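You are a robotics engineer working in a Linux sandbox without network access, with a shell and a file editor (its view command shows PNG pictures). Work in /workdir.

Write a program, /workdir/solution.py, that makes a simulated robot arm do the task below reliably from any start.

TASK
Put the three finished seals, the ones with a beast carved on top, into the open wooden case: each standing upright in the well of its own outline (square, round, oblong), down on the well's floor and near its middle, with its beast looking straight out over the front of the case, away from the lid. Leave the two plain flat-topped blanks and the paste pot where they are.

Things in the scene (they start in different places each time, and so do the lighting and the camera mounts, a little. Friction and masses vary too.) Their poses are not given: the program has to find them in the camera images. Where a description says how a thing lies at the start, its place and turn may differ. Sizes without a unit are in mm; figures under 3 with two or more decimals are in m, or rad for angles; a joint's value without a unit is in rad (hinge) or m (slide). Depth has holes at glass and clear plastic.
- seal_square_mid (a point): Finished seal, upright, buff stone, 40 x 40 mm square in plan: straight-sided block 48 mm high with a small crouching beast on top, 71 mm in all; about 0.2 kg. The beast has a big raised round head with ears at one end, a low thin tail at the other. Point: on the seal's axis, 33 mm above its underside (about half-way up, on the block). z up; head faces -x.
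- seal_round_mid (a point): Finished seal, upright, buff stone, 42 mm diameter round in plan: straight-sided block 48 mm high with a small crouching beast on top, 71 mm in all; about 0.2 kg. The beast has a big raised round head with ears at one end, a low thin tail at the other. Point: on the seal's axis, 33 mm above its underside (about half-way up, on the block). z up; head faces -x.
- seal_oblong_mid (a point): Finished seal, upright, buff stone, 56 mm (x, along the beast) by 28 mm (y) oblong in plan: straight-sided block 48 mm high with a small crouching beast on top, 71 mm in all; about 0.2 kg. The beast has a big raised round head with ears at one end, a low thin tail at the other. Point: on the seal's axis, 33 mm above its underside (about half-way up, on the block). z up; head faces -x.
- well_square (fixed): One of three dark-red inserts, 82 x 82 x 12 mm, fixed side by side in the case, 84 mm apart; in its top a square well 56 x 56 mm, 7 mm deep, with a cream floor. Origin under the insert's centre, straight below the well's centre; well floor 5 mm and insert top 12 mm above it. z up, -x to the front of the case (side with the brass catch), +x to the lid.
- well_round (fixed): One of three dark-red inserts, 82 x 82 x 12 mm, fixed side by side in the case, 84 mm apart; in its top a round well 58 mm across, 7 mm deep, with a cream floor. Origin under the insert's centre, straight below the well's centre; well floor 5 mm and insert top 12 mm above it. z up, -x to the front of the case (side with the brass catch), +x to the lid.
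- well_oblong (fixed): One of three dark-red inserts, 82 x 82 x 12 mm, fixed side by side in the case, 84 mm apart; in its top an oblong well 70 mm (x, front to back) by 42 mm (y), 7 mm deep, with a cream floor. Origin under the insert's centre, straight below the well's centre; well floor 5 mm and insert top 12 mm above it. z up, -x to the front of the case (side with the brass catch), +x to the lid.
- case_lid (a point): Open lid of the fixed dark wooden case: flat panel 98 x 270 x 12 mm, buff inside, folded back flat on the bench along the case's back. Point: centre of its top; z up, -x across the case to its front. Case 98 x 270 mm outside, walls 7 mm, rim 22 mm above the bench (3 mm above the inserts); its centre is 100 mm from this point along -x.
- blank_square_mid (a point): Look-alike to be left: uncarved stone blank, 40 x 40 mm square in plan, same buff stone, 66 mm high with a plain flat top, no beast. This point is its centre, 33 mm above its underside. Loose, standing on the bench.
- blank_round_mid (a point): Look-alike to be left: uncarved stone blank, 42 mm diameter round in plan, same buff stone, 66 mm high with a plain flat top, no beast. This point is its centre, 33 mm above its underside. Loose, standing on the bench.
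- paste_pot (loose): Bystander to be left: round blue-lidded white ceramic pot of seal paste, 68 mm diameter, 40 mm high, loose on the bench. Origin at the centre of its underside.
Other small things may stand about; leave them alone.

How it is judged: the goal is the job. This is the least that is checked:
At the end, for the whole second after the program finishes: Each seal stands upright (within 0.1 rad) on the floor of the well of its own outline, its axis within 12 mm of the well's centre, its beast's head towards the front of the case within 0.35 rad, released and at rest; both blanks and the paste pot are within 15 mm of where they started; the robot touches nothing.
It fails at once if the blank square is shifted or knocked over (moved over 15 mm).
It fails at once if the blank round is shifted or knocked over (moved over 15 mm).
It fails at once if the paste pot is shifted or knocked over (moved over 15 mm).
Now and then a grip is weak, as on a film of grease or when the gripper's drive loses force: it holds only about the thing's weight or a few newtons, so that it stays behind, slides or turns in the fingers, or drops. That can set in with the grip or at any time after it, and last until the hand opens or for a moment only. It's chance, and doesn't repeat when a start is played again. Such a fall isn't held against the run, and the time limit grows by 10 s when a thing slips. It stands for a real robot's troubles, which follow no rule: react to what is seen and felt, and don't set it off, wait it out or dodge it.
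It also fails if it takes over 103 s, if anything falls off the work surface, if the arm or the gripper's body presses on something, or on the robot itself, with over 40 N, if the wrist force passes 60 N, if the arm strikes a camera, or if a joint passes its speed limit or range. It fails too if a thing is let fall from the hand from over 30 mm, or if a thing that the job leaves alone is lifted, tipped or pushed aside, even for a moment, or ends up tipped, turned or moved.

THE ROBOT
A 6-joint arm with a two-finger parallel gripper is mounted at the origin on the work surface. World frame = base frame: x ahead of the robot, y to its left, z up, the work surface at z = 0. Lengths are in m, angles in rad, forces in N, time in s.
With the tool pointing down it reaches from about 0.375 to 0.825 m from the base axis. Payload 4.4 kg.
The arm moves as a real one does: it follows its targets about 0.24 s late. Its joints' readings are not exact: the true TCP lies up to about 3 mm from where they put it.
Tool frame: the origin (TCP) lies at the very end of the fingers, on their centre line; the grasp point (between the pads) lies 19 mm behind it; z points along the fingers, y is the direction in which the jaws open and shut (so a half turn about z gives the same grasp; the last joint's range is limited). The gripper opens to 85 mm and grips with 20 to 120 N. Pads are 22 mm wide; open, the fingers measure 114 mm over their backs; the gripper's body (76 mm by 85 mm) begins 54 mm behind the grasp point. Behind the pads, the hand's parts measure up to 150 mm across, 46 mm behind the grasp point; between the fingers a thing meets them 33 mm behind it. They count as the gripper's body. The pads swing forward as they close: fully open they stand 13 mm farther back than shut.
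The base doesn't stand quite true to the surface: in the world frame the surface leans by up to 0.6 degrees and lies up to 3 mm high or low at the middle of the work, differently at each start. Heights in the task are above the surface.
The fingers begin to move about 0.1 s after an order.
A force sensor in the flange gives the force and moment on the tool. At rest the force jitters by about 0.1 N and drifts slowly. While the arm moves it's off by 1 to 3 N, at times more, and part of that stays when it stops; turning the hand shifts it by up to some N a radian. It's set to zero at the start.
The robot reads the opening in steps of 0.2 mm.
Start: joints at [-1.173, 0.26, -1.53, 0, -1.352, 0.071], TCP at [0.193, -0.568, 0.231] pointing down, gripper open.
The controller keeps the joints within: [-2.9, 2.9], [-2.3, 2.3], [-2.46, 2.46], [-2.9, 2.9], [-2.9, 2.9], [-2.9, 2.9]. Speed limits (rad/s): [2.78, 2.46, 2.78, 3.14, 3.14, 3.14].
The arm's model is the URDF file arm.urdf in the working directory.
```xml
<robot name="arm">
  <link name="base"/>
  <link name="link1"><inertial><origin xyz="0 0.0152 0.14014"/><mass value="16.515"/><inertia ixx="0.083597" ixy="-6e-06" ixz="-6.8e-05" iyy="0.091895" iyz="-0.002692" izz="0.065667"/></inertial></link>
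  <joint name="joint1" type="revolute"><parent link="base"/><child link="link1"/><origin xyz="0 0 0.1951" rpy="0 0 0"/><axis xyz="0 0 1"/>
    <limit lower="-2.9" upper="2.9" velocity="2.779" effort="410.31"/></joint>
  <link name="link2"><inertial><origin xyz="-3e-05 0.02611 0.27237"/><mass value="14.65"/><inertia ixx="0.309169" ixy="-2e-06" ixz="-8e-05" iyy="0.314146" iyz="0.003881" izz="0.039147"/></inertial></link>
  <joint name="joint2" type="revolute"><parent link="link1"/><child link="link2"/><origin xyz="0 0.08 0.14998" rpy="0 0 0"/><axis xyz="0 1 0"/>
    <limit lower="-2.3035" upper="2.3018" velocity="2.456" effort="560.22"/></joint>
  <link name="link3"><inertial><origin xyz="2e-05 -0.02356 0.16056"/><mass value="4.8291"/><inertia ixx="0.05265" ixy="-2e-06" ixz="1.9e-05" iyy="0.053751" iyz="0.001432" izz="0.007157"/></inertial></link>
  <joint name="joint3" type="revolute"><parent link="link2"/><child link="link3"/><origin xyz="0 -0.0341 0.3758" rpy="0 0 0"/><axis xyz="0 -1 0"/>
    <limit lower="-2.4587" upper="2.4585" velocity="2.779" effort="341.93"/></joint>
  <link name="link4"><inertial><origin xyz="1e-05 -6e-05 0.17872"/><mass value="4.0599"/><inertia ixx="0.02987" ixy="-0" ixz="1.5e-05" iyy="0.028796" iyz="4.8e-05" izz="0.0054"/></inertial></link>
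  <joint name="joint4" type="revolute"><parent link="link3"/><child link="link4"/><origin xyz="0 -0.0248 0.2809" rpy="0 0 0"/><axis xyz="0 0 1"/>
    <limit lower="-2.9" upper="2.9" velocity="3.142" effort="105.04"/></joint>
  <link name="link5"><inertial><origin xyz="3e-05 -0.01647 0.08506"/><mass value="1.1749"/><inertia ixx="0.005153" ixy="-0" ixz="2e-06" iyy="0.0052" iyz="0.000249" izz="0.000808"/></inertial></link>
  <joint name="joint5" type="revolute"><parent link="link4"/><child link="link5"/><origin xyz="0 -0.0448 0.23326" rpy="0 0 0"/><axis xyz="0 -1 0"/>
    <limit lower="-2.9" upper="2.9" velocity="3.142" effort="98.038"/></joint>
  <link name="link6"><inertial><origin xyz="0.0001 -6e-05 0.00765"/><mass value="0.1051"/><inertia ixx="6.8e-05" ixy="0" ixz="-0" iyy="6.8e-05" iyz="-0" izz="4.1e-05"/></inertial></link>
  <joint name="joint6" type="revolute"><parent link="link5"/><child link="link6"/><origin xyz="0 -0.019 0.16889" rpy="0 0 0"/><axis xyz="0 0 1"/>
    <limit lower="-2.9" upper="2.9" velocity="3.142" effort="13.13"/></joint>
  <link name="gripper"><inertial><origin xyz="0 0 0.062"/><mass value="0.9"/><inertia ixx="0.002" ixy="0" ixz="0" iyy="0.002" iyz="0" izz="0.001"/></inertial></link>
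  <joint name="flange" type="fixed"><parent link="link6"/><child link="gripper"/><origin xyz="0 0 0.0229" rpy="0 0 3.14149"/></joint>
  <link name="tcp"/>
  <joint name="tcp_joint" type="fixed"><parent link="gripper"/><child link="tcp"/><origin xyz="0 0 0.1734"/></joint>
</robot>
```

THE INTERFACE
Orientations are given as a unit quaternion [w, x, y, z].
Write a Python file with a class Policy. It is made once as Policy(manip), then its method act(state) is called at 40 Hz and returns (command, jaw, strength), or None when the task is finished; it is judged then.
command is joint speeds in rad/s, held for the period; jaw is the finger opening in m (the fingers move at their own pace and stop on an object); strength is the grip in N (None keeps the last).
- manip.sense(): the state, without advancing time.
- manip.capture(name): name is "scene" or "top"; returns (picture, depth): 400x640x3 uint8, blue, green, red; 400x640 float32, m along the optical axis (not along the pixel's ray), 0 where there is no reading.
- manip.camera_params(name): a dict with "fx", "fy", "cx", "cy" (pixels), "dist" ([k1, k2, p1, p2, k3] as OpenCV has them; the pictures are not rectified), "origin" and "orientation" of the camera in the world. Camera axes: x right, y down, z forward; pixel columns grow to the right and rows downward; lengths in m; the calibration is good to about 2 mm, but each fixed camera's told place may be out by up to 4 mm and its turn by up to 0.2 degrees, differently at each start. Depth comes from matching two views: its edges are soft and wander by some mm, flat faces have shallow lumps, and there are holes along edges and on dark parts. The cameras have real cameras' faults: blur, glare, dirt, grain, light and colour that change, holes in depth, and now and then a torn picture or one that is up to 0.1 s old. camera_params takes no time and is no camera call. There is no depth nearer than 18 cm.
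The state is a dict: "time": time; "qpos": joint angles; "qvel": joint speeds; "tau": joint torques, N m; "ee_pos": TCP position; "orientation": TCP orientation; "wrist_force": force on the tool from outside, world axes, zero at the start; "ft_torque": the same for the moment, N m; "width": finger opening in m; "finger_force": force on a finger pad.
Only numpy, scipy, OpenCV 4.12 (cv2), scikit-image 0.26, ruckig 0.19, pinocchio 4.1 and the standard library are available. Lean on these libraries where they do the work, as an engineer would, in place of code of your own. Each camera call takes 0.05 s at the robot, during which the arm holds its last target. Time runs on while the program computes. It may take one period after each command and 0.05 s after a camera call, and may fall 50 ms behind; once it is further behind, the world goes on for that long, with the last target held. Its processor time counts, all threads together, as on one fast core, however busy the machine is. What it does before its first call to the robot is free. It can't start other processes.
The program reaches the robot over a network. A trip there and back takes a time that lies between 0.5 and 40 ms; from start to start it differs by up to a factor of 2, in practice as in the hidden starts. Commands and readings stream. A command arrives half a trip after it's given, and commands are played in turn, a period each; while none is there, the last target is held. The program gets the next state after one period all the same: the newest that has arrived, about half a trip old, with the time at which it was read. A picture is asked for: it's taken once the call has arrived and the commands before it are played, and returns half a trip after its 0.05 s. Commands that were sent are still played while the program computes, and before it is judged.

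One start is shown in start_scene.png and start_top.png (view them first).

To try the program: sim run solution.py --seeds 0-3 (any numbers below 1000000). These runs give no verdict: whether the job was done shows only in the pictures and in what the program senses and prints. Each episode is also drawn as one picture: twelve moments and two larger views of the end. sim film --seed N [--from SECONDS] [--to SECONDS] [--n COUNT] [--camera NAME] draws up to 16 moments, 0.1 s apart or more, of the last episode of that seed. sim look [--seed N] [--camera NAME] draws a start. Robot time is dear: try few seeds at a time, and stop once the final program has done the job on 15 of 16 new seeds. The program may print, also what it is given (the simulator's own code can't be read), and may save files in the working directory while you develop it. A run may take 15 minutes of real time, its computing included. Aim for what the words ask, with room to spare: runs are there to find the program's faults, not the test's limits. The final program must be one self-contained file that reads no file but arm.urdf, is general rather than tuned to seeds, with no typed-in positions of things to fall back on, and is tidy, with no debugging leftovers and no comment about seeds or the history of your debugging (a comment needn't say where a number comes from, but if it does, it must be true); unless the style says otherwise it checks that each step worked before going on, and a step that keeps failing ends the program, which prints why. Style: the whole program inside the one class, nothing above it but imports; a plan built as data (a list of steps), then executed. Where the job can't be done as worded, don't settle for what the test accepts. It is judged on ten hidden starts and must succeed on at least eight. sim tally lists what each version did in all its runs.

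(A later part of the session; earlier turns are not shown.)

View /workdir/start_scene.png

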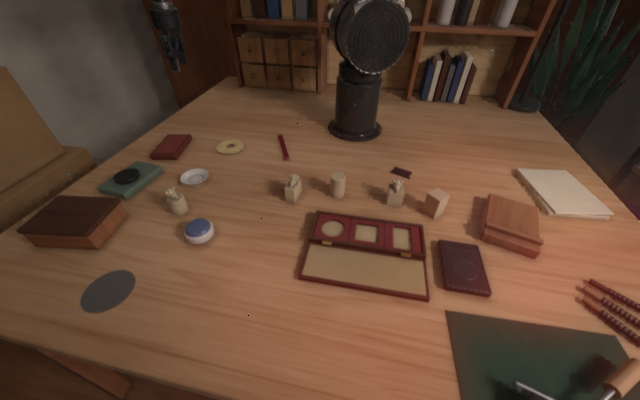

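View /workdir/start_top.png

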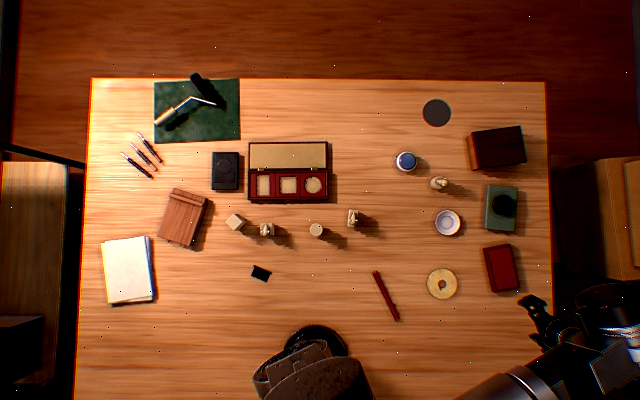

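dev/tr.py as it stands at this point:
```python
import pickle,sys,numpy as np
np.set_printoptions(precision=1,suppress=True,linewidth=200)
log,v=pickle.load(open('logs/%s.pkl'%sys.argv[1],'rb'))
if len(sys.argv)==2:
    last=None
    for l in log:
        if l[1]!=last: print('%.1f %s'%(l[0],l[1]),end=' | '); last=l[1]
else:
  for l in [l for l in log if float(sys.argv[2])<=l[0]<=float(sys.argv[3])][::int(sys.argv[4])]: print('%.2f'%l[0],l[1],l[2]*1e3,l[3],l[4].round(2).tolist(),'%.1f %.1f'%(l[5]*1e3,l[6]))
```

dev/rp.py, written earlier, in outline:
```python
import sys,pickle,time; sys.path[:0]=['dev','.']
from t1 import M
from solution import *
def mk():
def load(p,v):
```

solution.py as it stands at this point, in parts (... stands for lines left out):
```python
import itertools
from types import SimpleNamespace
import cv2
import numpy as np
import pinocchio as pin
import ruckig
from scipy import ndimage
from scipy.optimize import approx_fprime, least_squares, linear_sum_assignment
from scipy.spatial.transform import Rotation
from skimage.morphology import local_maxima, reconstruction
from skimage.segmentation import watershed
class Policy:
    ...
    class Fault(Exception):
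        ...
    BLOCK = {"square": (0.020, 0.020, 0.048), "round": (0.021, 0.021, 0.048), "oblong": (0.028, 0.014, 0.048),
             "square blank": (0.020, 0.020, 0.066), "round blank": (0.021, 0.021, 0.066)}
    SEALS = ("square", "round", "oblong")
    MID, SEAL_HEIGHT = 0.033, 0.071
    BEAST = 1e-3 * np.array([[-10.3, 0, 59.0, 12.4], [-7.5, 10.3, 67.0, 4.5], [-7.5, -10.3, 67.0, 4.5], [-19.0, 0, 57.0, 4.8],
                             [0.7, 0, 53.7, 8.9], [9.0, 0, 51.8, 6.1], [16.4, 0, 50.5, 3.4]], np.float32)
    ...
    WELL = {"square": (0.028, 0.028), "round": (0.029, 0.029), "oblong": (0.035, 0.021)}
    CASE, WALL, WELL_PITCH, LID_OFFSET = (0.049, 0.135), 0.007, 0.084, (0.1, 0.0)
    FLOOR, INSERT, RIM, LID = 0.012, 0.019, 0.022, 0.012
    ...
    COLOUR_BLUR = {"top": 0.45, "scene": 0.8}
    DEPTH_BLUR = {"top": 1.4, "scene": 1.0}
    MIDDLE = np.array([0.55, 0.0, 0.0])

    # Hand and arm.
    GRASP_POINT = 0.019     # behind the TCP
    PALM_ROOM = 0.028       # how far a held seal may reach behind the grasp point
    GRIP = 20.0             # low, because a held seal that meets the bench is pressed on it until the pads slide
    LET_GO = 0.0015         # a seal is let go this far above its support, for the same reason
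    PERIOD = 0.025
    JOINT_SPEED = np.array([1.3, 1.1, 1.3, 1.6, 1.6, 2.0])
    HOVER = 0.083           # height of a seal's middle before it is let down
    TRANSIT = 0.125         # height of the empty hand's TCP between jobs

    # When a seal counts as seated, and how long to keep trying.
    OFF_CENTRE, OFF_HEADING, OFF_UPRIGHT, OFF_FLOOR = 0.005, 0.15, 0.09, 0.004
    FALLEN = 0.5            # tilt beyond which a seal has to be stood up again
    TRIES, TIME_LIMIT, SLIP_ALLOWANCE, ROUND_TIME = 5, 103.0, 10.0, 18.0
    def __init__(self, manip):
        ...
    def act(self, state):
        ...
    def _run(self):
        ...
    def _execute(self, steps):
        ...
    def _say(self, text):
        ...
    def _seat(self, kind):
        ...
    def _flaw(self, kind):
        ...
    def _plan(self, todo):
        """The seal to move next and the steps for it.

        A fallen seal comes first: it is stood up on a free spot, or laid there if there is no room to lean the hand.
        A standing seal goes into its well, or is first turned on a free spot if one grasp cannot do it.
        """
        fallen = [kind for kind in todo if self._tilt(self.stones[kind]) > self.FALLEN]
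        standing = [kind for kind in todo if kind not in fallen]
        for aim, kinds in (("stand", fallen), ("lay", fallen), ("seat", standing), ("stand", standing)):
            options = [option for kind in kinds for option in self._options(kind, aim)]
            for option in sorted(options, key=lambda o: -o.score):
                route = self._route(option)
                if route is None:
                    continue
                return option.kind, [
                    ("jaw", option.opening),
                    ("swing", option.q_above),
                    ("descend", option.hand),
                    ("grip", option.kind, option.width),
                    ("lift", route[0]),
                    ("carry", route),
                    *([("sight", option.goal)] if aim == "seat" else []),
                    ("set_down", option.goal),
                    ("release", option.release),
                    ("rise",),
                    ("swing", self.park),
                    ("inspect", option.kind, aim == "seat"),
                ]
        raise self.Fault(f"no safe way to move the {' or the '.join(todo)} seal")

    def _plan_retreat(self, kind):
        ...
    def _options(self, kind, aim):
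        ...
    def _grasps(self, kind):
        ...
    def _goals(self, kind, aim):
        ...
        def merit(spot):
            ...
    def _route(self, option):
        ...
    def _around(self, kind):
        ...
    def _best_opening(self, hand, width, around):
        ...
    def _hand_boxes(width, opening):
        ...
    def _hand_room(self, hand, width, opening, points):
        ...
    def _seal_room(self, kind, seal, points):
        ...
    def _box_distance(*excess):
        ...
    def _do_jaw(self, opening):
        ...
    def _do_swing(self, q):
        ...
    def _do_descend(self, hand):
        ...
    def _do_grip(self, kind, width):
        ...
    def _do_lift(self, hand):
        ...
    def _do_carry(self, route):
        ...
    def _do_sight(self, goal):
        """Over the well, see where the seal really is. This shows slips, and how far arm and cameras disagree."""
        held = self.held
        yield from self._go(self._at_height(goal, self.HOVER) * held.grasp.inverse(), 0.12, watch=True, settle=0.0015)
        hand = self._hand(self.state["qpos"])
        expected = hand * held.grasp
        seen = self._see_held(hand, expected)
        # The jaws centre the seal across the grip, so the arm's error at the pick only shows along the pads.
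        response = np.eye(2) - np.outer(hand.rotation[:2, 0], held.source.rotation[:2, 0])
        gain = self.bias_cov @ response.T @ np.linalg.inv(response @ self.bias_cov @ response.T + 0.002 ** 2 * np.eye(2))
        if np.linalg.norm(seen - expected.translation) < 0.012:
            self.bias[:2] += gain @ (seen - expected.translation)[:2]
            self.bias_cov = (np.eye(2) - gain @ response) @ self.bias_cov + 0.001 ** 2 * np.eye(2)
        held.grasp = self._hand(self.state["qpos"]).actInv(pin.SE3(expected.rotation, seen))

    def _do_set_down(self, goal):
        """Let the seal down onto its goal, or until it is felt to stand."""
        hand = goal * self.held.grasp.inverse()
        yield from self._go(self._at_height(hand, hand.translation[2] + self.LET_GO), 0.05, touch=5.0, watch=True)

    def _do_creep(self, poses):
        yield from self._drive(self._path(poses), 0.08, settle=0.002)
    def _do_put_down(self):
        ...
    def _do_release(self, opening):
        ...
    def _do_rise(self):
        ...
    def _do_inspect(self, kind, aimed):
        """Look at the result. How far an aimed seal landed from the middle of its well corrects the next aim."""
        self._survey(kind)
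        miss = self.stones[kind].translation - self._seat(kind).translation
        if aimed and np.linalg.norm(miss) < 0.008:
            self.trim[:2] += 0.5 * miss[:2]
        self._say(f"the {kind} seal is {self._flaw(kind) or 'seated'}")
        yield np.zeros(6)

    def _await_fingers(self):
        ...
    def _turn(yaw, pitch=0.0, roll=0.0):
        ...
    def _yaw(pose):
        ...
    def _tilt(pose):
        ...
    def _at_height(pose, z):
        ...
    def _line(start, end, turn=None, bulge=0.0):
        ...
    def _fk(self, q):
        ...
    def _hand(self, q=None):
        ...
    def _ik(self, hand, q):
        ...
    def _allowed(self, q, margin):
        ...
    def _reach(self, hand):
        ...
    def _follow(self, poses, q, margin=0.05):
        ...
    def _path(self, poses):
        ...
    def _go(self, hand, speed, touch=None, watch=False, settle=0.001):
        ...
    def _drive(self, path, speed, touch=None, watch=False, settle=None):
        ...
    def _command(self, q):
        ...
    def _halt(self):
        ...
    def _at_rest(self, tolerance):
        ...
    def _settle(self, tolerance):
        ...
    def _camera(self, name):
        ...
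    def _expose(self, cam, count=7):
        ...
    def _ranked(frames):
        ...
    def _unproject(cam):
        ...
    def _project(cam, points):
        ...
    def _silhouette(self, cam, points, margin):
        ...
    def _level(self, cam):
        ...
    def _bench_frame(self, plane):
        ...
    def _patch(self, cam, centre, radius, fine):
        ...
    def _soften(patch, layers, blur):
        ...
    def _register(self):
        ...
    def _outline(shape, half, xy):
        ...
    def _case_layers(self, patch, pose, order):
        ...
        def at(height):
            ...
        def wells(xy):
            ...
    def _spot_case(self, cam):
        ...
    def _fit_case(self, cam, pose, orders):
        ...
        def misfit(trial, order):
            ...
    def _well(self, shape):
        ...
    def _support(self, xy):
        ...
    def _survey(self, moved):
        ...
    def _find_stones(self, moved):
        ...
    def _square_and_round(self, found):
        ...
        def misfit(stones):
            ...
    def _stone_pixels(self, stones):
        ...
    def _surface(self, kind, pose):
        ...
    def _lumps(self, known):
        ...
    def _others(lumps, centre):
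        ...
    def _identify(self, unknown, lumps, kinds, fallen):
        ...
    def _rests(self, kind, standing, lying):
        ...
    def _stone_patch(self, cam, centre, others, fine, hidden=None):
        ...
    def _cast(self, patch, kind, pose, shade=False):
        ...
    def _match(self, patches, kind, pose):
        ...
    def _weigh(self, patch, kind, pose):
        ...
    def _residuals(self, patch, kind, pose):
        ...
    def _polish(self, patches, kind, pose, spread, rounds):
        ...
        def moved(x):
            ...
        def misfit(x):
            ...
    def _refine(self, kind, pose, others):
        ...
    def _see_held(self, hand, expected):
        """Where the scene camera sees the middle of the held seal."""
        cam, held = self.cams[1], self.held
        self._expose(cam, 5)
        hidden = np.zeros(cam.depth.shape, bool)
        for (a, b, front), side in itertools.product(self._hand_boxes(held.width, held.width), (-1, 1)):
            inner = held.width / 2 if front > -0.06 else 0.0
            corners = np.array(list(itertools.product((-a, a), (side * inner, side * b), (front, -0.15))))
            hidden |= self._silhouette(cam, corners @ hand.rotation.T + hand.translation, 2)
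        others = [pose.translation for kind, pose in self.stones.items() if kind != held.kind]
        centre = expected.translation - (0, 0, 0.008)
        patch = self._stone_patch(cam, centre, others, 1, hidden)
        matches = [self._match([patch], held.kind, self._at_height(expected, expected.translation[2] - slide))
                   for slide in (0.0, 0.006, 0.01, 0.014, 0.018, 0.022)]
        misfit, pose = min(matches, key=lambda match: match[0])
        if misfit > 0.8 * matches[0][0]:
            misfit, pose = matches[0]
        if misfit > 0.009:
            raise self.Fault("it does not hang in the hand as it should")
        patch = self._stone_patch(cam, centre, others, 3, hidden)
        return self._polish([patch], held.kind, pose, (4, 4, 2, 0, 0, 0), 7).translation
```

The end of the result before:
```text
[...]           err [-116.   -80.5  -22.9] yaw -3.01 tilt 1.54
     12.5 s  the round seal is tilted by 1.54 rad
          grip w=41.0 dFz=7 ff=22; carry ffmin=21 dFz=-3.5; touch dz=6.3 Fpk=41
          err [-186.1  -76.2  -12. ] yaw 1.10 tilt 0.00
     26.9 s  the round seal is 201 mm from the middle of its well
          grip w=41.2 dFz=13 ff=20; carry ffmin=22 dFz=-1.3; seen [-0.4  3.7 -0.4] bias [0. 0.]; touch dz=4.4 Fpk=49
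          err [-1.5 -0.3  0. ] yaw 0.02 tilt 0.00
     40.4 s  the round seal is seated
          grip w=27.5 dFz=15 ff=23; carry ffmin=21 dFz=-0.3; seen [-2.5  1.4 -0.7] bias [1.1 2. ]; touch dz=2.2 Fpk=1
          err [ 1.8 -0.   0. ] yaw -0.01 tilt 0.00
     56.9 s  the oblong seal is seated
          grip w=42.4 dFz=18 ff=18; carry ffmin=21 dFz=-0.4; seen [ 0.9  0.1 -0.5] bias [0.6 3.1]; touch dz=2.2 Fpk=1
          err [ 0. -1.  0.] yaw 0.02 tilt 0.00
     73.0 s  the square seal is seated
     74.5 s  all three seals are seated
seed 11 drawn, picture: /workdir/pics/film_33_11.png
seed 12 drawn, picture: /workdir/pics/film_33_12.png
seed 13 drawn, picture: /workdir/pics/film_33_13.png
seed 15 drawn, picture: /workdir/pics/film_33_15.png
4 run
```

```bash
cd /workdir; python3 dev/tr.py 0.40562 | cut -c1-700; python3 dev/tr.py 0.40562 31.8 34 5;  python3 dev/tr.py 0.40562 36.6 38 2; python3 dev/tr.py 0.40562 22.6 23.8 2
```

View /workdir/pics/film_33_15.png

```text
0.1  | 2.7 jaw | 2.7 swing | 3.9 descend | 6.7 grip | 7.1 lift | 8.2 carry | 10.0 rise | 11.1 swing | 14.1 inspect | 14.3 jaw | 14.3 swing | 15.8 descend | 18.6 grip | 19.1 lift | 20.3 carry | 22.0 set_down | 23.5 release | 24.0 rise | 25.2 swing | 28.1 inspect | 28.2 jaw | 28.2 swing | 29.4 descend | 32.1 grip | 32.5 lift | 33.6 carry | 35.0 sight | 35.9 set_down | 37.3 release | 37.8 rise | 39.0 swing | 41.9 inspect | 41.9 jaw | 41.9 swing | 43.1 descend | 45.8 grip | 46.2 lift | 47.7 carry | 49.9 sight | 51.7 set_down | 53.6 release | 54.1 rise | 55.4 swing | 58.7 inspect | 58.7 jaw | 58.8 swing | 60.6 descend | 63.2 grip | 63.6 lift | 64.8 carry | 66.6 sight | 67.9 set_down | 69.8 releas
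31.82 descend [ 425.3 -130.    22.5] [-4.3 -3.2  1.3] [0.1, -0.11, 0.14] 64.1 0.0
31.94 descend [ 425.2 -130.    22.3] [-4.1 -3.5  1.3] [0.11, -0.1, 0.14] 64.1 0.0
32.07 grip [ 425.2 -130.    22.2] [-4.3 -3.2  1.1] [0.1, -0.1, 0.14] 64.1 0.0
32.19 grip [ 425.1 -130.    22.1] [-3.8 -3.2  1.1] [0.11, -0.1, 0.13] 61.6 0.0
32.32 grip [ 425.  -129.9   22. ] [-4.7 -2.6  4.7] [0.41, 0.49, 0.12] 43.5 2.2
32.44 grip [ 425.2 -130.    22.1] [-3.7 -3.9 13.4] [0.03, -0.11, 0.13] 41.2 20.4
32.57 lift [ 425.2 -130.    22.1] [-4.  -3.8 13.5] [0.03, -0.12, 0.13] 41.2 20.4
32.69 lift [ 425.2 -130.    22.1] [-4.1 -3.9 13.4] [0.02, -0.1, 0.14] 41.2 20.4
32.82 lift [ 425.2 -130.    22.1] [-3.9 -4.  13.4] [0.03, -0.1, 0.14] 41.2 20.4
32.94 lift [ 425.2 -130.    22.1] [-4.1 -3.8 13.4] [0.03, -0.1, 0.15] 41.2 20.4
33.07 lift [ 425.2 -130.    22.2] [-3.7 -4.3 -0.1] [-0.03, -0.14, 0.14] 41.2 20.3
33.19 lift [ 421.9 -129.2   25.1] [-4.2 -3.1 -1.6] [0.1, -0.08, 0.13] 41.2 19.2
33.32 lift [ 420.2 -128.8   33.6] [-4.2 -3.8 -2.9] [0.07, -0.13, 0.14] 41.0 21.6
33.44 lift [ 420.3 -128.7   46.7] [-4.6 -2.7 -1.8] [0.1, -0.06, 0.13] 41.0 21.6
33.57 lift [ 424.9 -129.6   61.6] [-3.4 -4.  -1.8] [0.1, -0.11, 0.13] 41.0 21.7
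33.69 carry [ 427.3 -130.1   70.2] [-4.2 -3.9 -2. ] [0.07, -0.14, 0.15] 41.0 21.7
33.82 carry [ 425.9 -129.8   71.4] [-4.3 -3.7 -2.7] [0.1, -0.1, 0.13] 41.0 21.7
33.94 carry [ 425.6 -129.7   71.9] [-4.4 -3.9 -2.8] [0.08, -0.05, 0.13] 41.0 21.7
36.60 set_down [610.3 -46.8  61.8] [-3.5 -1.  -1.7] [0.03, -0.12, 0.04] 41.0 21.7
36.65 set_down [610.9 -46.8  59.6] [-4.  -0.4 -1.7] [0.02, -0.12, 0.05] 41.0 21.7
36.70 set_down [611.4 -46.8  57.3] [-3.3 -0.5 -1.4] [0.02, -0.15, 0.04] 41.0 21.7
36.75 set_down [611.4 -46.8  54.6] [-3.6 -0.8 -1.6] [0.02, -0.15, 0.04] 41.0 21.7
36.80 set_down [610.8 -46.8  51.7] [-3.9 -0.2 -2. ] [0.0, -0.12, 0.05] 41.0 21.7
36.85 set_down [609.9 -46.9  48.8] [-4.  -0.8 -1.7] [0.04, -0.13, 0.05] 41.0 21.7
36.90 set_down [609.  -47.3  46.1] [-3.5 -0.6 -1.9] [0.03, -0.1, 0.05] 41.0 21.7
36.95 set_down [608.4 -47.9  43.7] [-4.  -0.6 -2.3] [0.01, -0.1, 0.05] 41.0 21.7
37.00 set_down [608.  -48.5  41.9] [-3.8 -1.1 -2.1] [0.02, -0.11, 0.05] 41.0 21.7
37.05 set_down [608.  -49.   40.5] [-3.2 -0.8 -1.9] [0.01, -0.1, 0.03] 41.0 21.7
37.10 set_down [608.1 -49.4  39.8] [-7.5  6.6 36.6] [1.37, 0.69, 0.06] 41.0 25.2
37.15 set_down [608.2 -49.4  39.6] [-10.4   8.8  46.7] [2.06, 1.21, 0.1] 41.0 26.0
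37.20 set_down [608.2 -49.4  39.6] [-10.4   9.2  46.7] [2.07, 1.28, 0.09] 41.0 26.1
37.25 set_down [608.3 -49.4  39.6] [-10.5   9.   47. ] [2.09, 1.28, 0.1] 41.0 26.1
37.30 release [608.3 -49.4  39.6] [-10.7   9.1  46.7] [2.08, 1.27, 0.09] 41.0 26.1
37.35 release [608.3 -49.4  39.6] [-10.6   8.7  46.6] [2.09, 1.27, 0.09] 41.0 26.0
37.40 release [608.3 -49.4  39.6] [-10.4   8.9  46.7] [2.08, 1.27, 0.09] 41.0 26.1
37.45 release [608.2 -49.5  39.4] [-2.4 -0.   2.7] [0.02, -0.18, 0.04] 46.9 0.0
37.50 release [608.1 -49.5  39.4] [-2.7 -0.2  1.9] [0.03, -0.14, 0.05] 54.3 0.0
37.55 release [608.1 -49.5  39.4] [-2.9 -0.3  1.3] [0.0, -0.11, 0.04] 61.6 0.0
37.60 release [608.1 -49.5  39.4] [-2.8 -0.6  0.9] [0.03, -0.1, 0.04] 63.9 0.0
37.65 release [608.1 -49.5  39.3] [-3.  -0.3  1.2] [0.02, -0.1, 0.03] 64.1 0.0
37.70 release [608.1 -49.5  39.4] [-3.2 -0.6  1.1] [0.01, -0.11, 0.05] 64.1 0.0
37.75 rise [608.1 -49.5  39.4] [-3.  -0.4  1.3] [0.02, -0.11, 0.04] 64.1 0.0
37.80 rise [608.1 -49.5  39.3] [-3.4 -0.5  0.9] [0.01, -0.1, 0.04] 64.1 0.0
37.85 rise [608.1 -49.5  39.3] [-3.3 -0.6  1.1] [0.03, -0.1, 0.04] 64.1 0.0
37.90 rise [608.1 -49.5  39.3] [-2.9 -0.5  1.2] [0.02, -0.1, 0.04] 64.1 0.0
37.95 rise [608.1 -49.5  39.3] [-3.1 -0.5  1.2] [0.02, -0.1, 0.04] 64.1 0.0
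38.00 rise [608.1 -49.5  39.3] [-3.  -0.5  1.1] [0.02, -0.1, 0.04] 64.1 0.0
22.61 set_down [ 426.5 -124.5   76. ] [-3.1 -2.8 -3.9] [-0.71, 0.45, 0.05] 41.0 21.2
22.66 set_down [ 425.9 -123.8   72.8] [-4.  -2.5 -3.8] [-0.68, 0.43, 0.08] 41.0 21.2
22.71 set_down [ 425.6 -123.7   68.9] [-3.9 -2.6 -4. ] [-0.73, 0.46, 0.05] 41.0 21.2
22.76 set_down [ 425.2 -123.4   65.2] [-3.8 -1.5 -4.4] [-0.74, 0.46, 0.05] 41.0 21.2
22.81 set_down [ 424.9 -123.1   61.9] [-3.7 -1.5 -3.3] [-0.73, 0.48, 0.06] 41.0 21.2
22.86 set_down [ 424.7 -123.1   58.9] [-4.  -1.9 -3.5] [-0.74, 0.47, 0.07] 41.0 21.2
22.91 set_down [ 424.8 -123.2   56.3] [-3.3 -2.5 -3.5] [-0.71, 0.48, 0.07] 41.0 21.2
22.96 set_down [ 424.9 -123.4   54. ] [-3.3 -1.9 -2.3] [-0.62, 0.38, 0.05] 41.0 20.3
23.01 set_down [ 425.1 -123.8   51.7] [-3.2 -1.7 -3.3] [-0.7, 0.43, 0.04] 41.0 20.3
23.06 set_down [ 425.4 -124.1   49.5] [-4.  -1.7 -3.7] [-0.73, 0.45, 0.05] 41.0 20.3
23.11 set_down [ 425.6 -124.4   47.3] [-3.5 -2.3 -3.5] [-0.71, 0.46, 0.05] 41.0 20.3
23.16 set_down [ 425.7 -124.6   45. ] [-3.3 -1.9 -3.9] [-0.72, 0.45, 0.05] 41.0 20.3
23.21 set_down [ 425.7 -124.6   42.7] [-3.4 -2.2 -3.7] [-0.7, 0.46, 0.05] 41.0 20.3
23.26 set_down [ 425.6 -124.5   40.4] [-4.  -1.8 -4. ] [-0.72, 0.45, 0.05] 41.0 20.3
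23.31 set_down [ 425.6 -124.2   38.6] [-5.7 -5.1  9.3] [0.79, -0.72, -0.06] 41.0 21.2
23.36 set_down [ 426.1 -123.9   37.7] [-9.9 -3.9 33.4] [3.75, -2.39, 0.47] 41.0 22.7
23.41 set_down [ 426.3 -123.9   36.9] [-6.1 -6.4 29.5] [2.9, -2.92, -0.08] 41.0 23.0
23.46 set_down [ 426.3 -123.9   36.4] [-10.1  -5.7  37.1] [4.34, -2.83, 0.42] 41.0 23.8
23.51 set_down [ 426.3 -123.9   36.4] [-10.7  -4.1  36.9] [4.55, -2.75, 0.7] 41.0 23.7
23.56 release [ 426.3 -123.9   36.4] [-10.8  -3.9  36.6] [4.51, -2.69, 0.72] 41.0 23.7
23.61 release [ 426.3 -123.9   36.5] [-10.4  -2.9  34.9] [4.41, -2.56, 0.78] 41.0 23.7
23.66 release [ 426.3 -124.1   36.3] [-3.4 -2.2 -1.1] [-0.39, 0.15, 0.03] 43.5 0.0
23.71 release [ 426.4 -124.2   36.4] [-3.7 -2.  -1.5] [-0.4, 0.2, 0.05] 50.4 0.0
23.76 release [ 426.4 -124.2   36.4] [-3.8 -2.3 -1.8] [-0.4, 0.19, 0.04] 57.7 0.0
```

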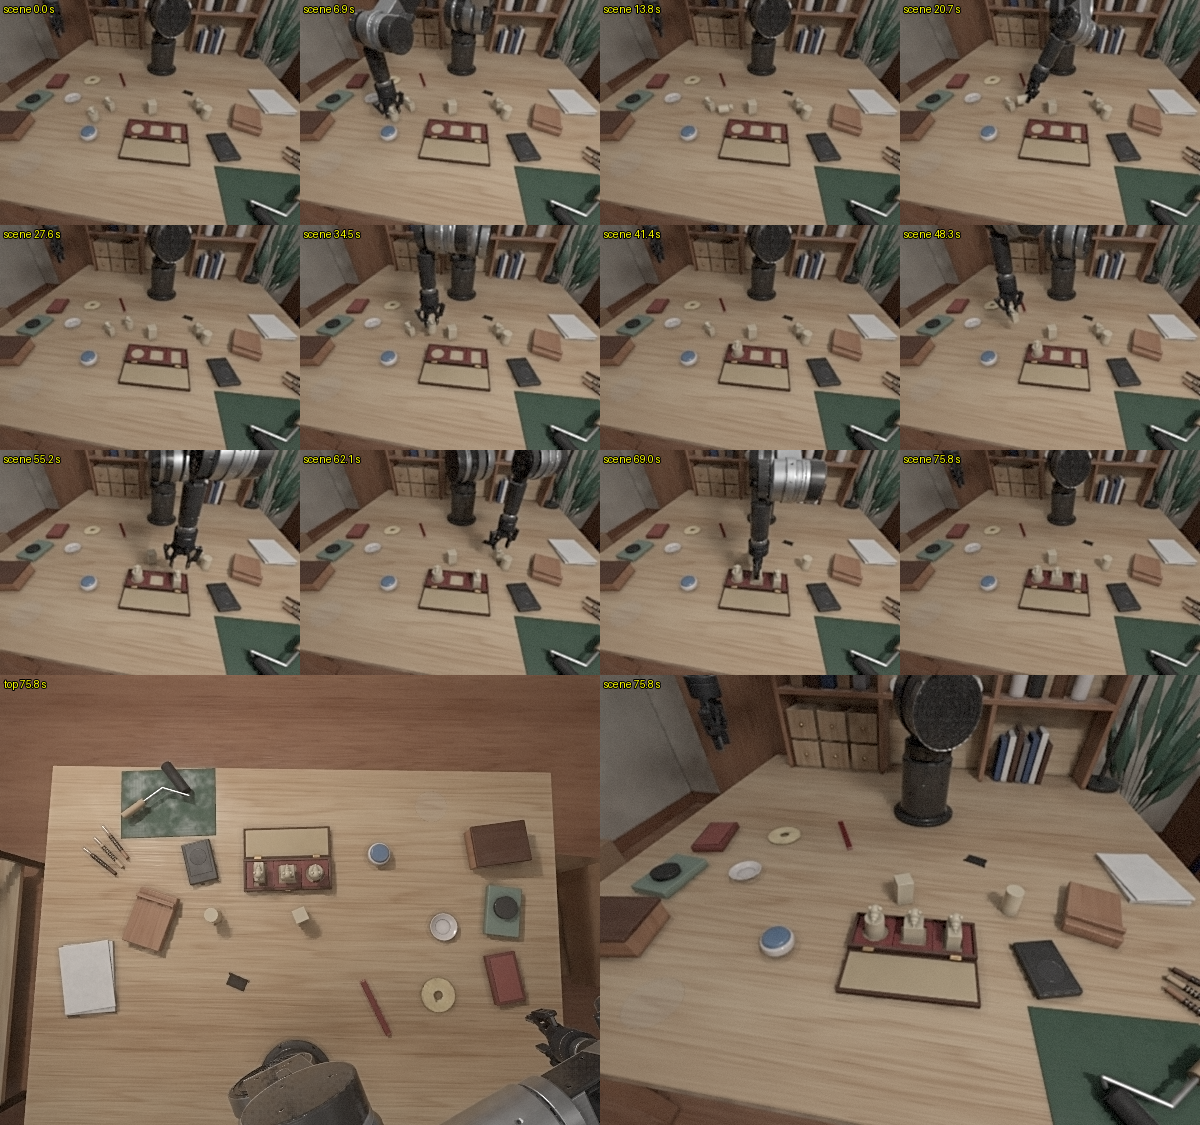

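```bash
cd /workdir; python3 - <<'E'
s=open('solution.py').read()
def rep(a,b):
    global s
    assert s.count(a)==1,(s.count(a),a); s=s.replace(a,b)
rep("LET_GO = 0.0015 ","LET_GO = 0.003  ")
rep('''("set_down", option.goal),''','''("set_down", option.goal, self.LET_GO * (1 if aim == "seat" else 2)),''')
rep('''    def _do_set_down(self, goal):
        """Let the seal down onto its goal, or until it is felt to stand."""''','''    def _do_set_down(self, goal, gap):
        """Let the seal down to `gap` above its goal, or until it is felt to stand."""''')
rep("hand.translation[2] + self.LET_GO), 0.05,","hand.translation[2] + gap), 0.05,")
rep('''        self._say(f"the {kind} seal is {self._flaw(kind) or 'seated'}")
''','''        heading = self._yaw(self._seat(kind).actInv(self.stones[kind]))
        verdict = self._flaw(kind) or f"seated, {1e3 * np.linalg.norm(miss):.1f} mm off centre and {heading:+.2f} rad off straight"
        self._say(f"the {kind} seal is {verdict}")
''')
rep('''        seen = self._see_held(hand, expected)
''','''        seen = self._see_held(hand, expected)
        if (slide := expected.translation[2] - seen[2]) > 0.004:
            self._say(f"the {held.kind} seal hangs {1e3 * slide:.0f} mm low in the fingers")
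''')
open('solution.py','w').write(s)
E
sed -n 1,480p solution.py; awk 'length>130' solution.py | wc -l; wc -l solution.py
```

```text
import itertools
from types import SimpleNamespace

import cv2
import numpy as np
import pinocchio as pin
import ruckig
from scipy import ndimage
from scipy.optimize import approx_fprime, least_squares, linear_sum_assignment
from scipy.spatial.transform import Rotation
from skimage.morphology import local_maxima, reconstruction
from skimage.segmentation import watershed


class Policy:
    """Seats the three carved seals in their wells.

    Each round surveys the bench, builds a list of steps for one seal that is not yet seated, and executes it.
    Stones are found by rendering their shapes and comparing with the cameras: depth tells which stone is where,
    colour gives the exact pose. Poses are in the bench frame: the world frame, levelled so that the bench is z = 0.
    A stone's own frame has its origin on the axis, MID above the underside, and the beast's head towards -x.
    """

    class Fault(Exception):
        """A step did not work."""

    # Stones: half length, half width and height of the block; the beast as balls (x, y, z above the underside, radius).
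    BLOCK = {"square": (0.020, 0.020, 0.048), "round": (0.021, 0.021, 0.048), "oblong": (0.028, 0.014, 0.048),
             "square blank": (0.020, 0.020, 0.066), "round blank": (0.021, 0.021, 0.066)}
    SEALS = ("square", "round", "oblong")
    MID, SEAL_HEIGHT = 0.033, 0.071
    BEAST = 1e-3 * np.array([[-10.3, 0, 59.0, 12.4], [-7.5, 10.3, 67.0, 4.5], [-7.5, -10.3, 67.0, 4.5], [-19.0, 0, 57.0, 4.8],
                             [0.7, 0, 53.7, 8.9], [9.0, 0, 51.8, 6.1], [16.4, 0, 50.5, 3.4]], np.float32)

    # Case: half sizes, and heights above the bench.
    WELL = {"square": (0.028, 0.028), "round": (0.029, 0.029), "oblong": (0.035, 0.021)}
    CASE, WALL, WELL_PITCH, LID_OFFSET = (0.049, 0.135), 0.007, 0.084, (0.1, 0.0)
    FLOOR, INSERT, RIM, LID = 0.012, 0.019, 0.022, 0.012

    # Cameras: blur in pixels, and the point of the workspace about which they are levelled.
    COLOUR_BLUR = {"top": 0.45, "scene": 0.8}
    DEPTH_BLUR = {"top": 1.4, "scene": 1.0}
    MIDDLE = np.array([0.55, 0.0, 0.0])

    # Hand and arm.
    GRASP_POINT = 0.019     # behind the TCP
    PALM_ROOM = 0.028       # how far a held seal may reach behind the grasp point
    GRIP = 20.0             # low, because a held seal that meets the bench is pressed on it until the pads slide
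    LET_GO = 0.003          # a seal is let go this far above its support, for the same reason
    PERIOD = 0.025
    JOINT_SPEED = np.array([1.3, 1.1, 1.3, 1.6, 1.6, 2.0])
    HOVER = 0.083           # height of a seal's middle before it is let down
    TRANSIT = 0.125         # height of the empty hand's TCP between jobs

    # When a seal counts as seated, and how long to keep trying.
    OFF_CENTRE, OFF_HEADING, OFF_UPRIGHT, OFF_FLOOR = 0.005, 0.15, 0.09, 0.004
    FALLEN = 0.5            # tilt beyond which a seal has to be stood up again
    TRIES, TIME_LIMIT, SLIP_ALLOWANCE, ROUND_TIME = 5, 103.0, 10.0, 18.0

    def __init__(self, manip):
        self.model = pin.buildModelFromUrdf("arm.urdf")
        self.data = self.model.createData()
        self.tcp = self.model.getFrameId("tcp")
        self.manip = manip
        self.cams = [self._camera(name) for name in ("top", "scene")]
        self.bench = pin.SE3.Identity()
        self.bias, self.bias_cov = np.zeros(3), 0.003 ** 2 * np.eye(2)    # the hand as seen, less the hand as reckoned
        self.trim = np.zeros(3)                                           # where seals land, less where they were aimed
        self.deadline = self.TIME_LIMIT
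        self.state = self.q = self.park = self.case = self.order = self.held = self.obstacles = None
        self.stones, self.bystanders = {}, []
        self.jaw = 0.085
        self.script = self._run()

    def act(self, state):
        self.state = state
        speeds = next(self.script, None)
        return None if speeds is None else (speeds, self.jaw, self.GRIP)

    # ------------------------------------------------------------------ the job

    def _run(self):
        self.q = self.park = np.array(self.state["qpos"])
        tries = dict.fromkeys(self.SEALS, 0)
        try:
            self._survey(None)
            while todo := [kind for kind in self.SEALS if self._flaw(kind)]:
                flaws = "; ".join(f"the {kind} seal is {self._flaw(kind)}" for kind in todo)
                todo = [kind for kind in todo if tries[kind] < self.TRIES]
                if not todo or self.state["time"] > self.deadline - self.ROUND_TIME:
                    raise self.Fault(f"out of {'time' if todo else 'tries'}: {flaws}")
                kind, steps = self._plan(todo)
                tries[kind] += 1
                try:
                    yield from self._execute(steps)
                except self.Fault as fault:
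                    self._say(f"{kind} seal: {fault}")
                    yield from self._await_fingers()
                    yield from self._execute(self._plan_retreat(kind))
            self._say("all three seals are seated")
        except self.Fault as fault:
            self._say(f"giving up: {fault}")

    def _execute(self, steps):
        for name, *arguments in steps:
            yield from getattr(self, "_do_" + name)(*arguments)

    def _say(self, text):
        print(f"{self.state['time']:5.1f} s  {text}")

    def _seat(self, kind):
        """The pose of a seal seated in its well."""
        return pin.SE3(self._turn(self.case[2]), self._well(kind) + (0, 0, self.MID))

    def _flaw(self, kind):
        """What keeps a seal from counting as seated, or None."""
        error = self._seat(kind).actInv(self.stones[kind])
        off, tilt, heading = np.linalg.norm(error.translation[:2]), self._tilt(error), self._yaw(error)
        if tilt > self.OFF_UPRIGHT:
            return f"tilted by {tilt:.2f} rad"
        if off > self.OFF_CENTRE:
            return f"{1e3 * off:.0f} mm from the middle of its well"
        if error.translation[2] > self.OFF_FLOOR:
            return "not down on the floor of its well"
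        if abs(heading) > self.OFF_HEADING:
            return f"turned by {heading:.2f} rad"
        return None

    # ------------------------------------------------------------------ planning

    def _plan(self, todo):
        """The seal to move next and the steps for it.

        A fallen seal comes first: it is stood up on a free spot, or laid there if there is no room to lean the hand.
        A standing seal goes into its well, or is first turned on a free spot if one grasp cannot do it.
        """
        fallen = [kind for kind in todo if self._tilt(self.stones[kind]) > self.FALLEN]
        standing = [kind for kind in todo if kind not in fallen]
        for aim, kinds in (("stand", fallen), ("lay", fallen), ("seat", standing), ("stand", standing)):
            options = [option for kind in kinds for option in self._options(kind, aim)]
            for option in sorted(options, key=lambda o: -o.score):
                route = self._route(option)
                if route is None:
                    continue
                return option.kind, [
                    ("jaw", option.opening),
                    ("swing", option.q_above),
                    ("descend", option.hand),
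                    ("grip", option.kind, option.width),
                    ("lift", route[0]),
                    ("carry", route),
                    *([("sight", option.goal)] if aim == "seat" else []),
                    ("set_down", option.goal, self.LET_GO * (1 if aim == "seat" else 2)),
                    ("release", option.release),
                    ("rise",),
                    ("swing", self.park),
                    ("inspect", option.kind, aim == "seat"),
                ]
        raise self.Fault(f"no safe way to move the {' or the '.join(todo)} seal")

    def _plan_retreat(self, kind):
        """Steps that empty the hand safely and see where things stand, after a step has failed."""
        steps, held = [], self.held
        if held is not None and self.state["width"] > 0.008:
            hand = self._hand()
            gaps = [np.linalg.norm((pose.translation - hand.translation)[:2]) for pose in held.route or [hand]]
            seal = hand * held.grasp
            nearest = np.linalg.norm(self._around(kind)[:, :2] - seal.translation[:2], axis=1).min()
            if min(gaps[0], gaps[-1]) > 0.015 and nearest < 0.045:
                # There is no room to stand it here, so it goes on to the end of the route, higher in case it hangs low.
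                onward = [self._at_height(pose, pose.translation[2] + 0.025) for pose in held.route[np.argmin(gaps):]]
                steps += [("creep", self._line(hand, onward[0]) + onward)]
            steps += [("put_down",), ("release", max(held.width, held.expected) + 0.012)]
        return steps + [("rise",), ("swing", self.park), ("inspect", kind, False)]

    def _options(self, kind, aim):
        """Ways to move a seal, scored by the room the hand has at both ends."""
        seal, around = self.stones[kind], self._around(kind)
        goals = self._goals(kind, aim)
        for hand, width, handicap in self._grasps(kind):
            opening, room = self._best_opening(hand, width, around)
            q_above = self._reach(self._at_height(hand, max(self.TRANSIT, hand.translation[2] + 0.08)))
            if room < 0.002 or q_above is None:
                continue
            grasp = hand.actInv(seal)
            for goal in goals:
                end = goal * grasp.inverse()
                release, end_room = self._best_opening(end, width, around)
                end_room = min(end_room, self._seal_room(kind, goal, around[around[:, 2] > 0.03]))
                q_end = self._reach(end)
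                if end_room < 0.002 or q_end is None:
                    continue
                effort = np.abs(q_end - q_above).sum() + 3 * abs(self._yaw(self._seat(kind).actInv(goal)))
                yield SimpleNamespace(kind=kind, hand=hand, width=width, opening=opening, release=release, goal=goal,
                                      grasp=grasp, q_above=q_above, score=min(room, end_room) - handicap - 1e-4 * effort)

    def _grasps(self, kind):
        """Hand poses on a seal, each with the width gripped and a handicap. Across the beast is best."""
        seal = self.stones[kind]
        a, b, _ = self.BLOCK[kind]
        axis = seal.rotation[:, 2]
        if self._tilt(seal) <= self.FALLEN:
            turns = {0.0: 0.0, np.pi / 2: 0.005}
            if kind == "round":
                turns = {turn: 0.002 * abs(turn) for turn in np.linspace(-1.0, 1.0, 9)}
            ways = [(seal.rotation @ self._turn(turn)[:, 1], -axis, a if turn > 1.5 else b, handicap)
                    for turn, handicap in turns.items()]
        else:
            face = np.argmin(np.abs(seal.rotation[2, :2]))
            across = np.cross(axis, (0, 0, 1)) if kind == "round" else seal.rotation[:, face]
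            across = across / np.linalg.norm(across)
            up = np.cross(across, axis)
            ways = [(across, -np.sin(lean) * axis - np.cos(lean) * np.sign(up[2]) * up, (a, b)[face], handicap)
                    for lean, handicap in ((0.8, 0.0), (0.55, 0.001), (0.3, 0.003), (0.0, 0.0), (-0.35, 0.002))]
        surface = self._surface(kind, seal)
        centre = seal.translation + 0.005 * axis
        for across, along, half_width, handicap in ways:
            lowest_tip = centre[2] + self.GRASP_POINT * along[2] - 0.011 * np.hypot(*along[:2])
            back = max(((centre - surface) @ along).max() - self.PALM_ROOM,
                       (lowest_tip - surface[:, 2].min() - 0.008) / along[2])
            for y in (across, -across):
                rotation = np.c_[np.cross(y, along), y, along]
                yield pin.SE3(rotation, centre + (self.GRASP_POINT - back) * along), 2 * half_width, handicap

    def _goals(self, kind, aim):
        """Where to put a seal: in its well, or standing or lying at any heading on a bare spot nearby."""
        if aim == "seat":
            return [pin.SE3(np.eye(3), -self.trim) * self._seat(kind)]
        seal, around = self.stones[kind], self._around(kind)
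        spots = [np.array([r * np.cos(a), r * np.sin(a), self.MID])
                 for r in np.arange(0.44, 0.7, 0.03) for a in np.arange(-0.6, 0.61, 0.06)]

        def merit(spot):
            room = np.linalg.norm(around[:, :2] - spot[:2], axis=1).min()
            return min(room, 0.09) - 0.05 * np.linalg.norm(spot - seal.translation)

        spot = max((spot for spot in spots if self._support(spot[:2]) == 0), key=merit)
        rotation = np.eye(3)
        if aim == "lay":
            axis = seal.rotation[:, 2]
            rotation = Rotation.align_vectors(axis * (1, 1, 0), axis)[0].as_matrix() @ seal.rotation
            spot[2] = -self._surface(kind, pin.SE3(rotation, np.zeros(3)))[:, 2].min()
        return [pin.SE3(self._turn(yaw) @ rotation, spot) for yaw in np.arange(-np.pi, np.pi, np.pi / 6)]

    def _route(self, option):
        """Hand poses for the lowest clear carry, passing round tall things rather than over them; None if there is none."""
        around = self._around(option.kind)
        around = around[around[:, 2] > 0.03]
        start, to_hand = self.stones[option.kind], option.grasp.inverse()
        short = pin.log3(option.goal.rotation @ start.rotation.T)
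        long = short * (1 - 2 * np.pi / max(np.linalg.norm(short), 1e-6))
        for turn in (short, long):
            for rise, bulge in itertools.product((0.0, 0.04, 0.06), (0.0, 0.04, -0.04, 0.08, -0.08, 0.12, -0.12)):
                seals = self._line(self._at_height(start, self.HOVER + rise), self._at_height(option.goal, self.HOVER + rise),
                                   turn, bulge)
                if all(min(self._seal_room(option.kind, seal, around),
                           self._hand_room(seal * to_hand, option.width, option.width, around)) > 0.014 for seal in seals):
                    route = [seal * to_hand for seal in seals]
                    if self._follow([option.hand] + route + [option.goal * to_hand], option.q_above) is not None:
                        return route
                    if bulge == 0:
                        break
        return None

    def _around(self, kind):
        """Points on everything that stands on the bench, except one seal."""
        return np.vstack([self.obstacles] + [self._surface(k, pose) for k, pose in self.stones.items() if k != kind])

    def _best_opening(self, hand, width, around):
        """The opening that leaves the most room, to the seal inside and to other things outside; and that room."""
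        around = around[np.linalg.norm(around - hand.translation, axis=1) < 0.15]
        return max(((width + 2 * gap, min(gap, self._hand_room(hand, width, width + 2 * gap, around)))
                    for gap in (0.011, 0.009, 0.007, 0.005)), key=lambda choice: choice[1])

    @staticmethod
    def _hand_boxes(width, opening):
        """Fingers, knuckles and body as the jaws move from `opening` to `width`: half x, half y, front end's z."""
        tip, root = (np.sqrt(0.0575 ** 2 - (w / 2 - 0.0055) ** 2) - 0.0572 for w in (width, opening))
        return [(0.012, opening / 2 + 0.0145, tip), (0.015, opening / 2 + 0.021, root - 0.036),
                (0.02, opening / 2 + 0.033, root - 0.044), (0.042, 0.075, -0.073)]

    def _hand_room(self, hand, width, opening, points):
        x, y, z = ((points - hand.translation) @ hand.rotation).T
        return min(self._box_distance(np.abs(x) - a, np.abs(y) - b, z - front)
                   for a, b, front in self._hand_boxes(width, opening))

    def _seal_room(self, kind, seal, points):
        a, b, _ = self.BLOCK[kind]
        x, y, z = ((points - seal.translation) @ seal.rotation).T
        return self._box_distance(np.abs(x) - a, np.abs(y) - b, np.abs(z) - (self.SEAL_HEIGHT - self.MID))

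    @staticmethod
    def _box_distance(*excess):
        """Distance from a box to the nearest point, given how far the points lie beyond its faces on each axis."""
        return np.sqrt(sum(np.maximum(e, 0) ** 2 for e in excess).min(initial=1.0))

    # ------------------------------------------------------------------ steps

    def _do_jaw(self, opening):
        self.jaw = opening
        yield np.zeros(6)

    def _do_swing(self, q):
        """Move the empty hand in joint space, with the shoulder drawn back if it would otherwise pass too low."""
        corners = np.array([(i * a, j * b, front) for a, b, front in self._hand_boxes(self.jaw, self.jaw)
                            for i in (-1, 1) for j in (-1, 1)])
        path = np.linspace(self.q, q, 20)
        for _ in range(10):
            if min((corners @ hand.rotation[2] + hand.translation[2]).min() for hand in map(self._hand, path)) > 0.1:
                break
            path[:, 1] -= 0.03 * np.sin(np.linspace(0, np.pi, 20))
        yield from self._drive(path, 0.8)

    def _do_descend(self, hand):
        """Bring the open fingers down round the seal."""
        yield from self._settle(0.006)
        if (yield from self._go(hand, 0.11, touch=7.0)):
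            raise self.Fault("the fingers met something on the way down")

    def _do_grip(self, kind, width):
        self.jaw = 0.0
        yield from self._await_fingers()
        self.held = SimpleNamespace(kind=kind, width=self.state["width"], expected=width, route=None,
                                    source=self._hand(), grasp=self._hand().actInv(self.stones[kind]))
        if abs(self.state["width"] - width) > 0.006:
            raise self.Fault(f"the fingers closed to {1e3 * self.state['width']:.0f} mm instead of {1e3 * width:.0f} mm")

    def _do_lift(self, hand):
        yield from self._go(hand, 0.12, watch=True, settle=None)
        if self.state["finger_force"] < 0.4 * self.GRIP:
            raise self.Fault("the grip is weak")

    def _do_carry(self, route):
        self.held.route = route
        yield from self._drive(self._path(route), 0.22, watch=True)

    def _do_sight(self, goal):
        """Over the well, see where the seal really is. This shows slips, and how far arm and cameras disagree."""
        held = self.held
        yield from self._go(self._at_height(goal, self.HOVER) * held.grasp.inverse(), 0.12, watch=True, settle=0.0015)
        hand = self._hand(self.state["qpos"])
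        expected = hand * held.grasp
        seen = self._see_held(hand, expected)
        if (slide := expected.translation[2] - seen[2]) > 0.004:
            self._say(f"the {held.kind} seal hangs {1e3 * slide:.0f} mm low in the fingers")
        # The jaws centre the seal across the grip, so the arm's error at the pick only shows along the pads.
        response = np.eye(2) - np.outer(hand.rotation[:2, 0], held.source.rotation[:2, 0])
        gain = self.bias_cov @ response.T @ np.linalg.inv(response @ self.bias_cov @ response.T + 0.002 ** 2 * np.eye(2))
        if np.linalg.norm(seen - expected.translation) < 0.012:
            self.bias[:2] += gain @ (seen - expected.translation)[:2]
            self.bias_cov = (np.eye(2) - gain @ response) @ self.bias_cov + 0.001 ** 2 * np.eye(2)
        held.grasp = self._hand(self.state["qpos"]).actInv(pin.SE3(expected.rotation, seen))

    def _do_set_down(self, goal, gap):
        """Let the seal down to `gap` above its goal, or until it is felt to stand."""
        hand = goal * self.held.grasp.inverse()
        yield from self._go(self._at_height(hand, hand.translation[2] + gap), 0.05, touch=5.0, watch=True)

    def _do_creep(self, poses):
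        yield from self._drive(self._path(poses), 0.08, settle=0.002)

    def _do_put_down(self):
        """Let a badly held seal straight down by touch."""
        held, hand = self.held, self._hand()
        seal = hand * held.grasp
        support = self._support(seal.translation[:2])
        if self.state["width"] < held.expected - 0.004:
            # It hangs by the beast: the fingertips must stay above the block, or they would be driven onto it.
            height = (self.INSERT if support else 0.0) + self.BLOCK[held.kind][2] + 0.004
        else:
            height = hand.translation[2] - self._surface(held.kind, seal)[:, 2].min() + support + self.LET_GO
        if height < hand.translation[2]:
            yield from self._go(self._at_height(hand, height), 0.025, touch=3.5)

    def _do_release(self, opening):
        self.jaw, self.held = opening, None
        yield from self._await_fingers()
        if self.state["width"] < opening - 0.004:
            raise self.Fault("the fingers did not open")

    def _do_rise(self):
        hand, self.held = self._hand(), None
        height = max(self.TRANSIT, hand.translation[2])
        yield from self._go(self._at_height(hand, height), 0.2, settle=None)

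    def _do_inspect(self, kind, aimed):
        """Look at the result. How far an aimed seal landed from the middle of its well corrects the next aim."""
        self._survey(kind)
        miss = self.stones[kind].translation - self._seat(kind).translation
        if aimed and np.linalg.norm(miss) < 0.008:
            self.trim[:2] += 0.5 * miss[:2]
        heading = self._yaw(self._seat(kind).actInv(self.stones[kind]))
        verdict = self._flaw(kind) or f"seated, {1e3 * np.linalg.norm(miss):.1f} mm off centre and {heading:+.2f} rad off straight"
        self._say(f"the {kind} seal is {verdict}")
        yield np.zeros(6)

    def _await_fingers(self):
        widths = []
        while len(widths) < 10 or (np.ptp(widths[-5:]) > 0.0003 and len(widths) < 60):
            widths.append(self.state["width"])
            yield np.zeros(6)

    # ------------------------------------------------------------------ motion

    @staticmethod
    def _turn(yaw, pitch=0.0, roll=0.0):
        return pin.rpy.rpyToMatrix(float(roll), float(pitch), float(yaw))

    @staticmethod
    def _yaw(pose):
        return np.arctan2(pose.rotation[1, 0], pose.rotation[0, 0])

    @staticmethod
    def _tilt(pose):
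        return np.arccos(np.clip(pose.rotation[2, 2], -1, 1))

    @staticmethod
    def _at_height(pose, z):
        return pin.SE3(pose.rotation, np.r_[pose.translation[:2], z])

    @staticmethod
    def _line(start, end, turn=None, bulge=0.0):
        """Poses from start to end, turning by a rotation vector and bowing sideways by `bulge`."""
        turn = pin.log3(end.rotation @ start.rotation.T) if turn is None else turn
        step = end.translation - start.translation
        side = np.array([-step[1], step[0], 0]) / max(np.hypot(*step[:2]), 1e-6)
        return [pin.SE3(pin.exp3(u * turn) @ start.rotation, start.translation + u * step + 4 * u * (1 - u) * bulge * side)
                for u in np.linspace(0, 1, 30)]

    def _fk(self, q):
        pin.framesForwardKinematics(self.model, self.data, np.asarray(q))
        return self.data.oMf[self.tcp].copy()

    def _hand(self, q=None):
        """The hand's pose as the cameras would see it, at the joints' target unless told otherwise."""
        pose = self.bench.actInv(self._fk(self.q if q is None else q))
        return pin.SE3(pose.rotation, pose.translation + self.bias)

    def _ik(self, hand, q):
        target = self.bench * pin.SE3(hand.rotation, hand.translation - self.bias)
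        for _ in range(40):
            error = pin.log6(self._fk(q).actInv(target)).vector
            if np.linalg.norm(error) < 1e-6:
                return q
            jacobian = pin.computeFrameJacobian(self.model, self.data, q, self.tcp)
            step = np.linalg.solve(jacobian.T @ jacobian + 1e-6 * np.eye(6), jacobian.T @ error)
            q = q + step * min(1.0, 0.4 / np.abs(step).max())
        return None

    def _allowed(self, q, margin):
        """Within the joints' limits, elbow up, hand not too flat, and wrist clear of the cameras."""
        if q is None or (np.abs(q) > self.model.upperPositionLimit - margin).any() or q[2] > -0.2:
            return False
        flat = self._fk(q).rotation[2, 2] > -0.25
        return not flat and all(np.linalg.norm(self.data.oMi[5].translation - cam.origin) > 0.22 for cam in self.cams)

    def _reach(self, hand):
        """Joints for a hand pose, or None."""
        bearing = np.arctan2(hand.translation[1], hand.translation[0])
        q = self._ik(hand, np.r_[bearing, self.park[1:5], bearing - self._yaw(hand)])
        q = None if q is None else (q + np.pi) % (2 * np.pi) - np.pi
        return q if self._allowed(q, 0.06) else None

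    def _follow(self, poses, q, margin=0.05):
        """Joints along a run of hand poses, starting from q; None if the arm cannot follow."""
        path = [q]
        for pose in poses:
            path.append(self._ik(pose, path[-1]))
            if not self._allowed(path[-1], margin) or np.abs(path[-1] - path[-2]).max() > 0.6:
                return None
        return np.array(path)

    def _path(self, poses):
        path = self._follow(poses, self.q, 0.01)
        if path is None:
            raise self.Fault("the arm cannot follow the path")
        return path

    def _go(self, hand, speed, touch=None, watch=False, settle=0.001):
        """Move the hand straight up or down, creeping at the low end where the joints' friction would jerk it aside."""
4
1007 solution.py
```

```bash
cd /workdir; python3 - <<'E'
s=open('solution.py').read()
def rep(a,b):
    global s
    assert s.count(a)==1,(s.count(a),a); s=s.replace(a,b)
rep("(0.0, 0.006, 0.01, 0.014, 0.018, 0.022)","(0.0, *np.arange(0.006, 0.032, 0.004))")
rep("expected.translation - (0, 0, 0.008)","expected.translation - (0, 0, 0.011)")
rep('''        verdict = self._flaw(kind) or f"seated, {1e3 * np.linalg.norm(miss):.1f} mm off centre and {heading:+.2f} rad off straight"
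        self._say(f"the {kind} seal is {verdict}")
''','''        seated = f"seated, {1e3 * np.linalg.norm(miss):.1f} mm off centre and {heading:+.2f} rad off straight"
        self._say(f"the {kind} seal is {self._flaw(kind) or seated}")
''')
open('solution.py','w').write(s)
E
cat > dev/t7.py <<'E'
from rp import *
rng=np.random.default_rng(0); p=mk(); res=[]; bad=0; ext=0; tm=0
rad={'square':.0283,'round':.021,'oblong':.0313,'square blank':.0283,'round blank':.021}
for n in range(200):
    p.case=np.array([rng.uniform(.54,.65),rng.uniform(-.16,.16),rng.uniform(-.35,.35)]); p.order=tuple(rng.permutation(p.SEALS))
    g=np.array([(x,y,.022) for x in np.arange(-.049,.15,.008) for y in np.arange(-.135,.136,.008)]); p.obstacles=g@p._turn(p.case[2]).T+np.r_[p.case[:2],0]
    p.stones={}
    for k in p.BLOCK:
        while True:
            xy=np.array([rng.uniform(.35,.53),rng.uniform(-.3,.3)])
            if np.hypot(*xy)>.40 and np.linalg.norm(p.obstacles[:,:2]-xy,axis=1).min()>rad[k]+.005 and all(np.linalg.norm(v.translation[:2]-xy)>max(.06,rad[k]+rad[j]) for j,v in p.stones.items()): break
        p.stones[k]=pin.SE3(p._turn(rng.uniform(-np.pi,np.pi)),np.r_[xy,.033])
    worst=1
    try:
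        for it in range(7):
            todo=[k for k in p.SEALS if p._flaw(k)]
            if not todo: break
            t=time.process_time(); k,st=p._plan(todo); tm=max(tm,time.process_time()-t); d={s[0]:s[1:] for s in st}
            worst=min(worst,p._best_opening(d['descend'][0],d['grip'][1],p._around(k))[1]); ext+='sight' not in d
            p.stones[k]=d['set_down'][0]
        else: bad+=1; print(n,'loop')
    except p.Fault as f: bad+=1; print(n,f,{k:(v.translation[:2].round(3).tolist(),round(float(p._yaw(v)),2)) for k,v in p.stones.items()})
    res.append(worst)
print('bad',bad,'extra moves',ext,'max plan time',tm,'room percentiles',np.percentile(res,[1,3,5,10,25,50])*1e3)
E
export OMP_NUM_THREADS=1 OPENBLAS_NUM_THREADS=1; python3 dev/t7.py
```

```text
bad 0 extra moves 2 max plan time 0.2009115510000008 room percentiles [ 4.2233  5.5893  6.6256  7.5078 11.     11.    ]
```

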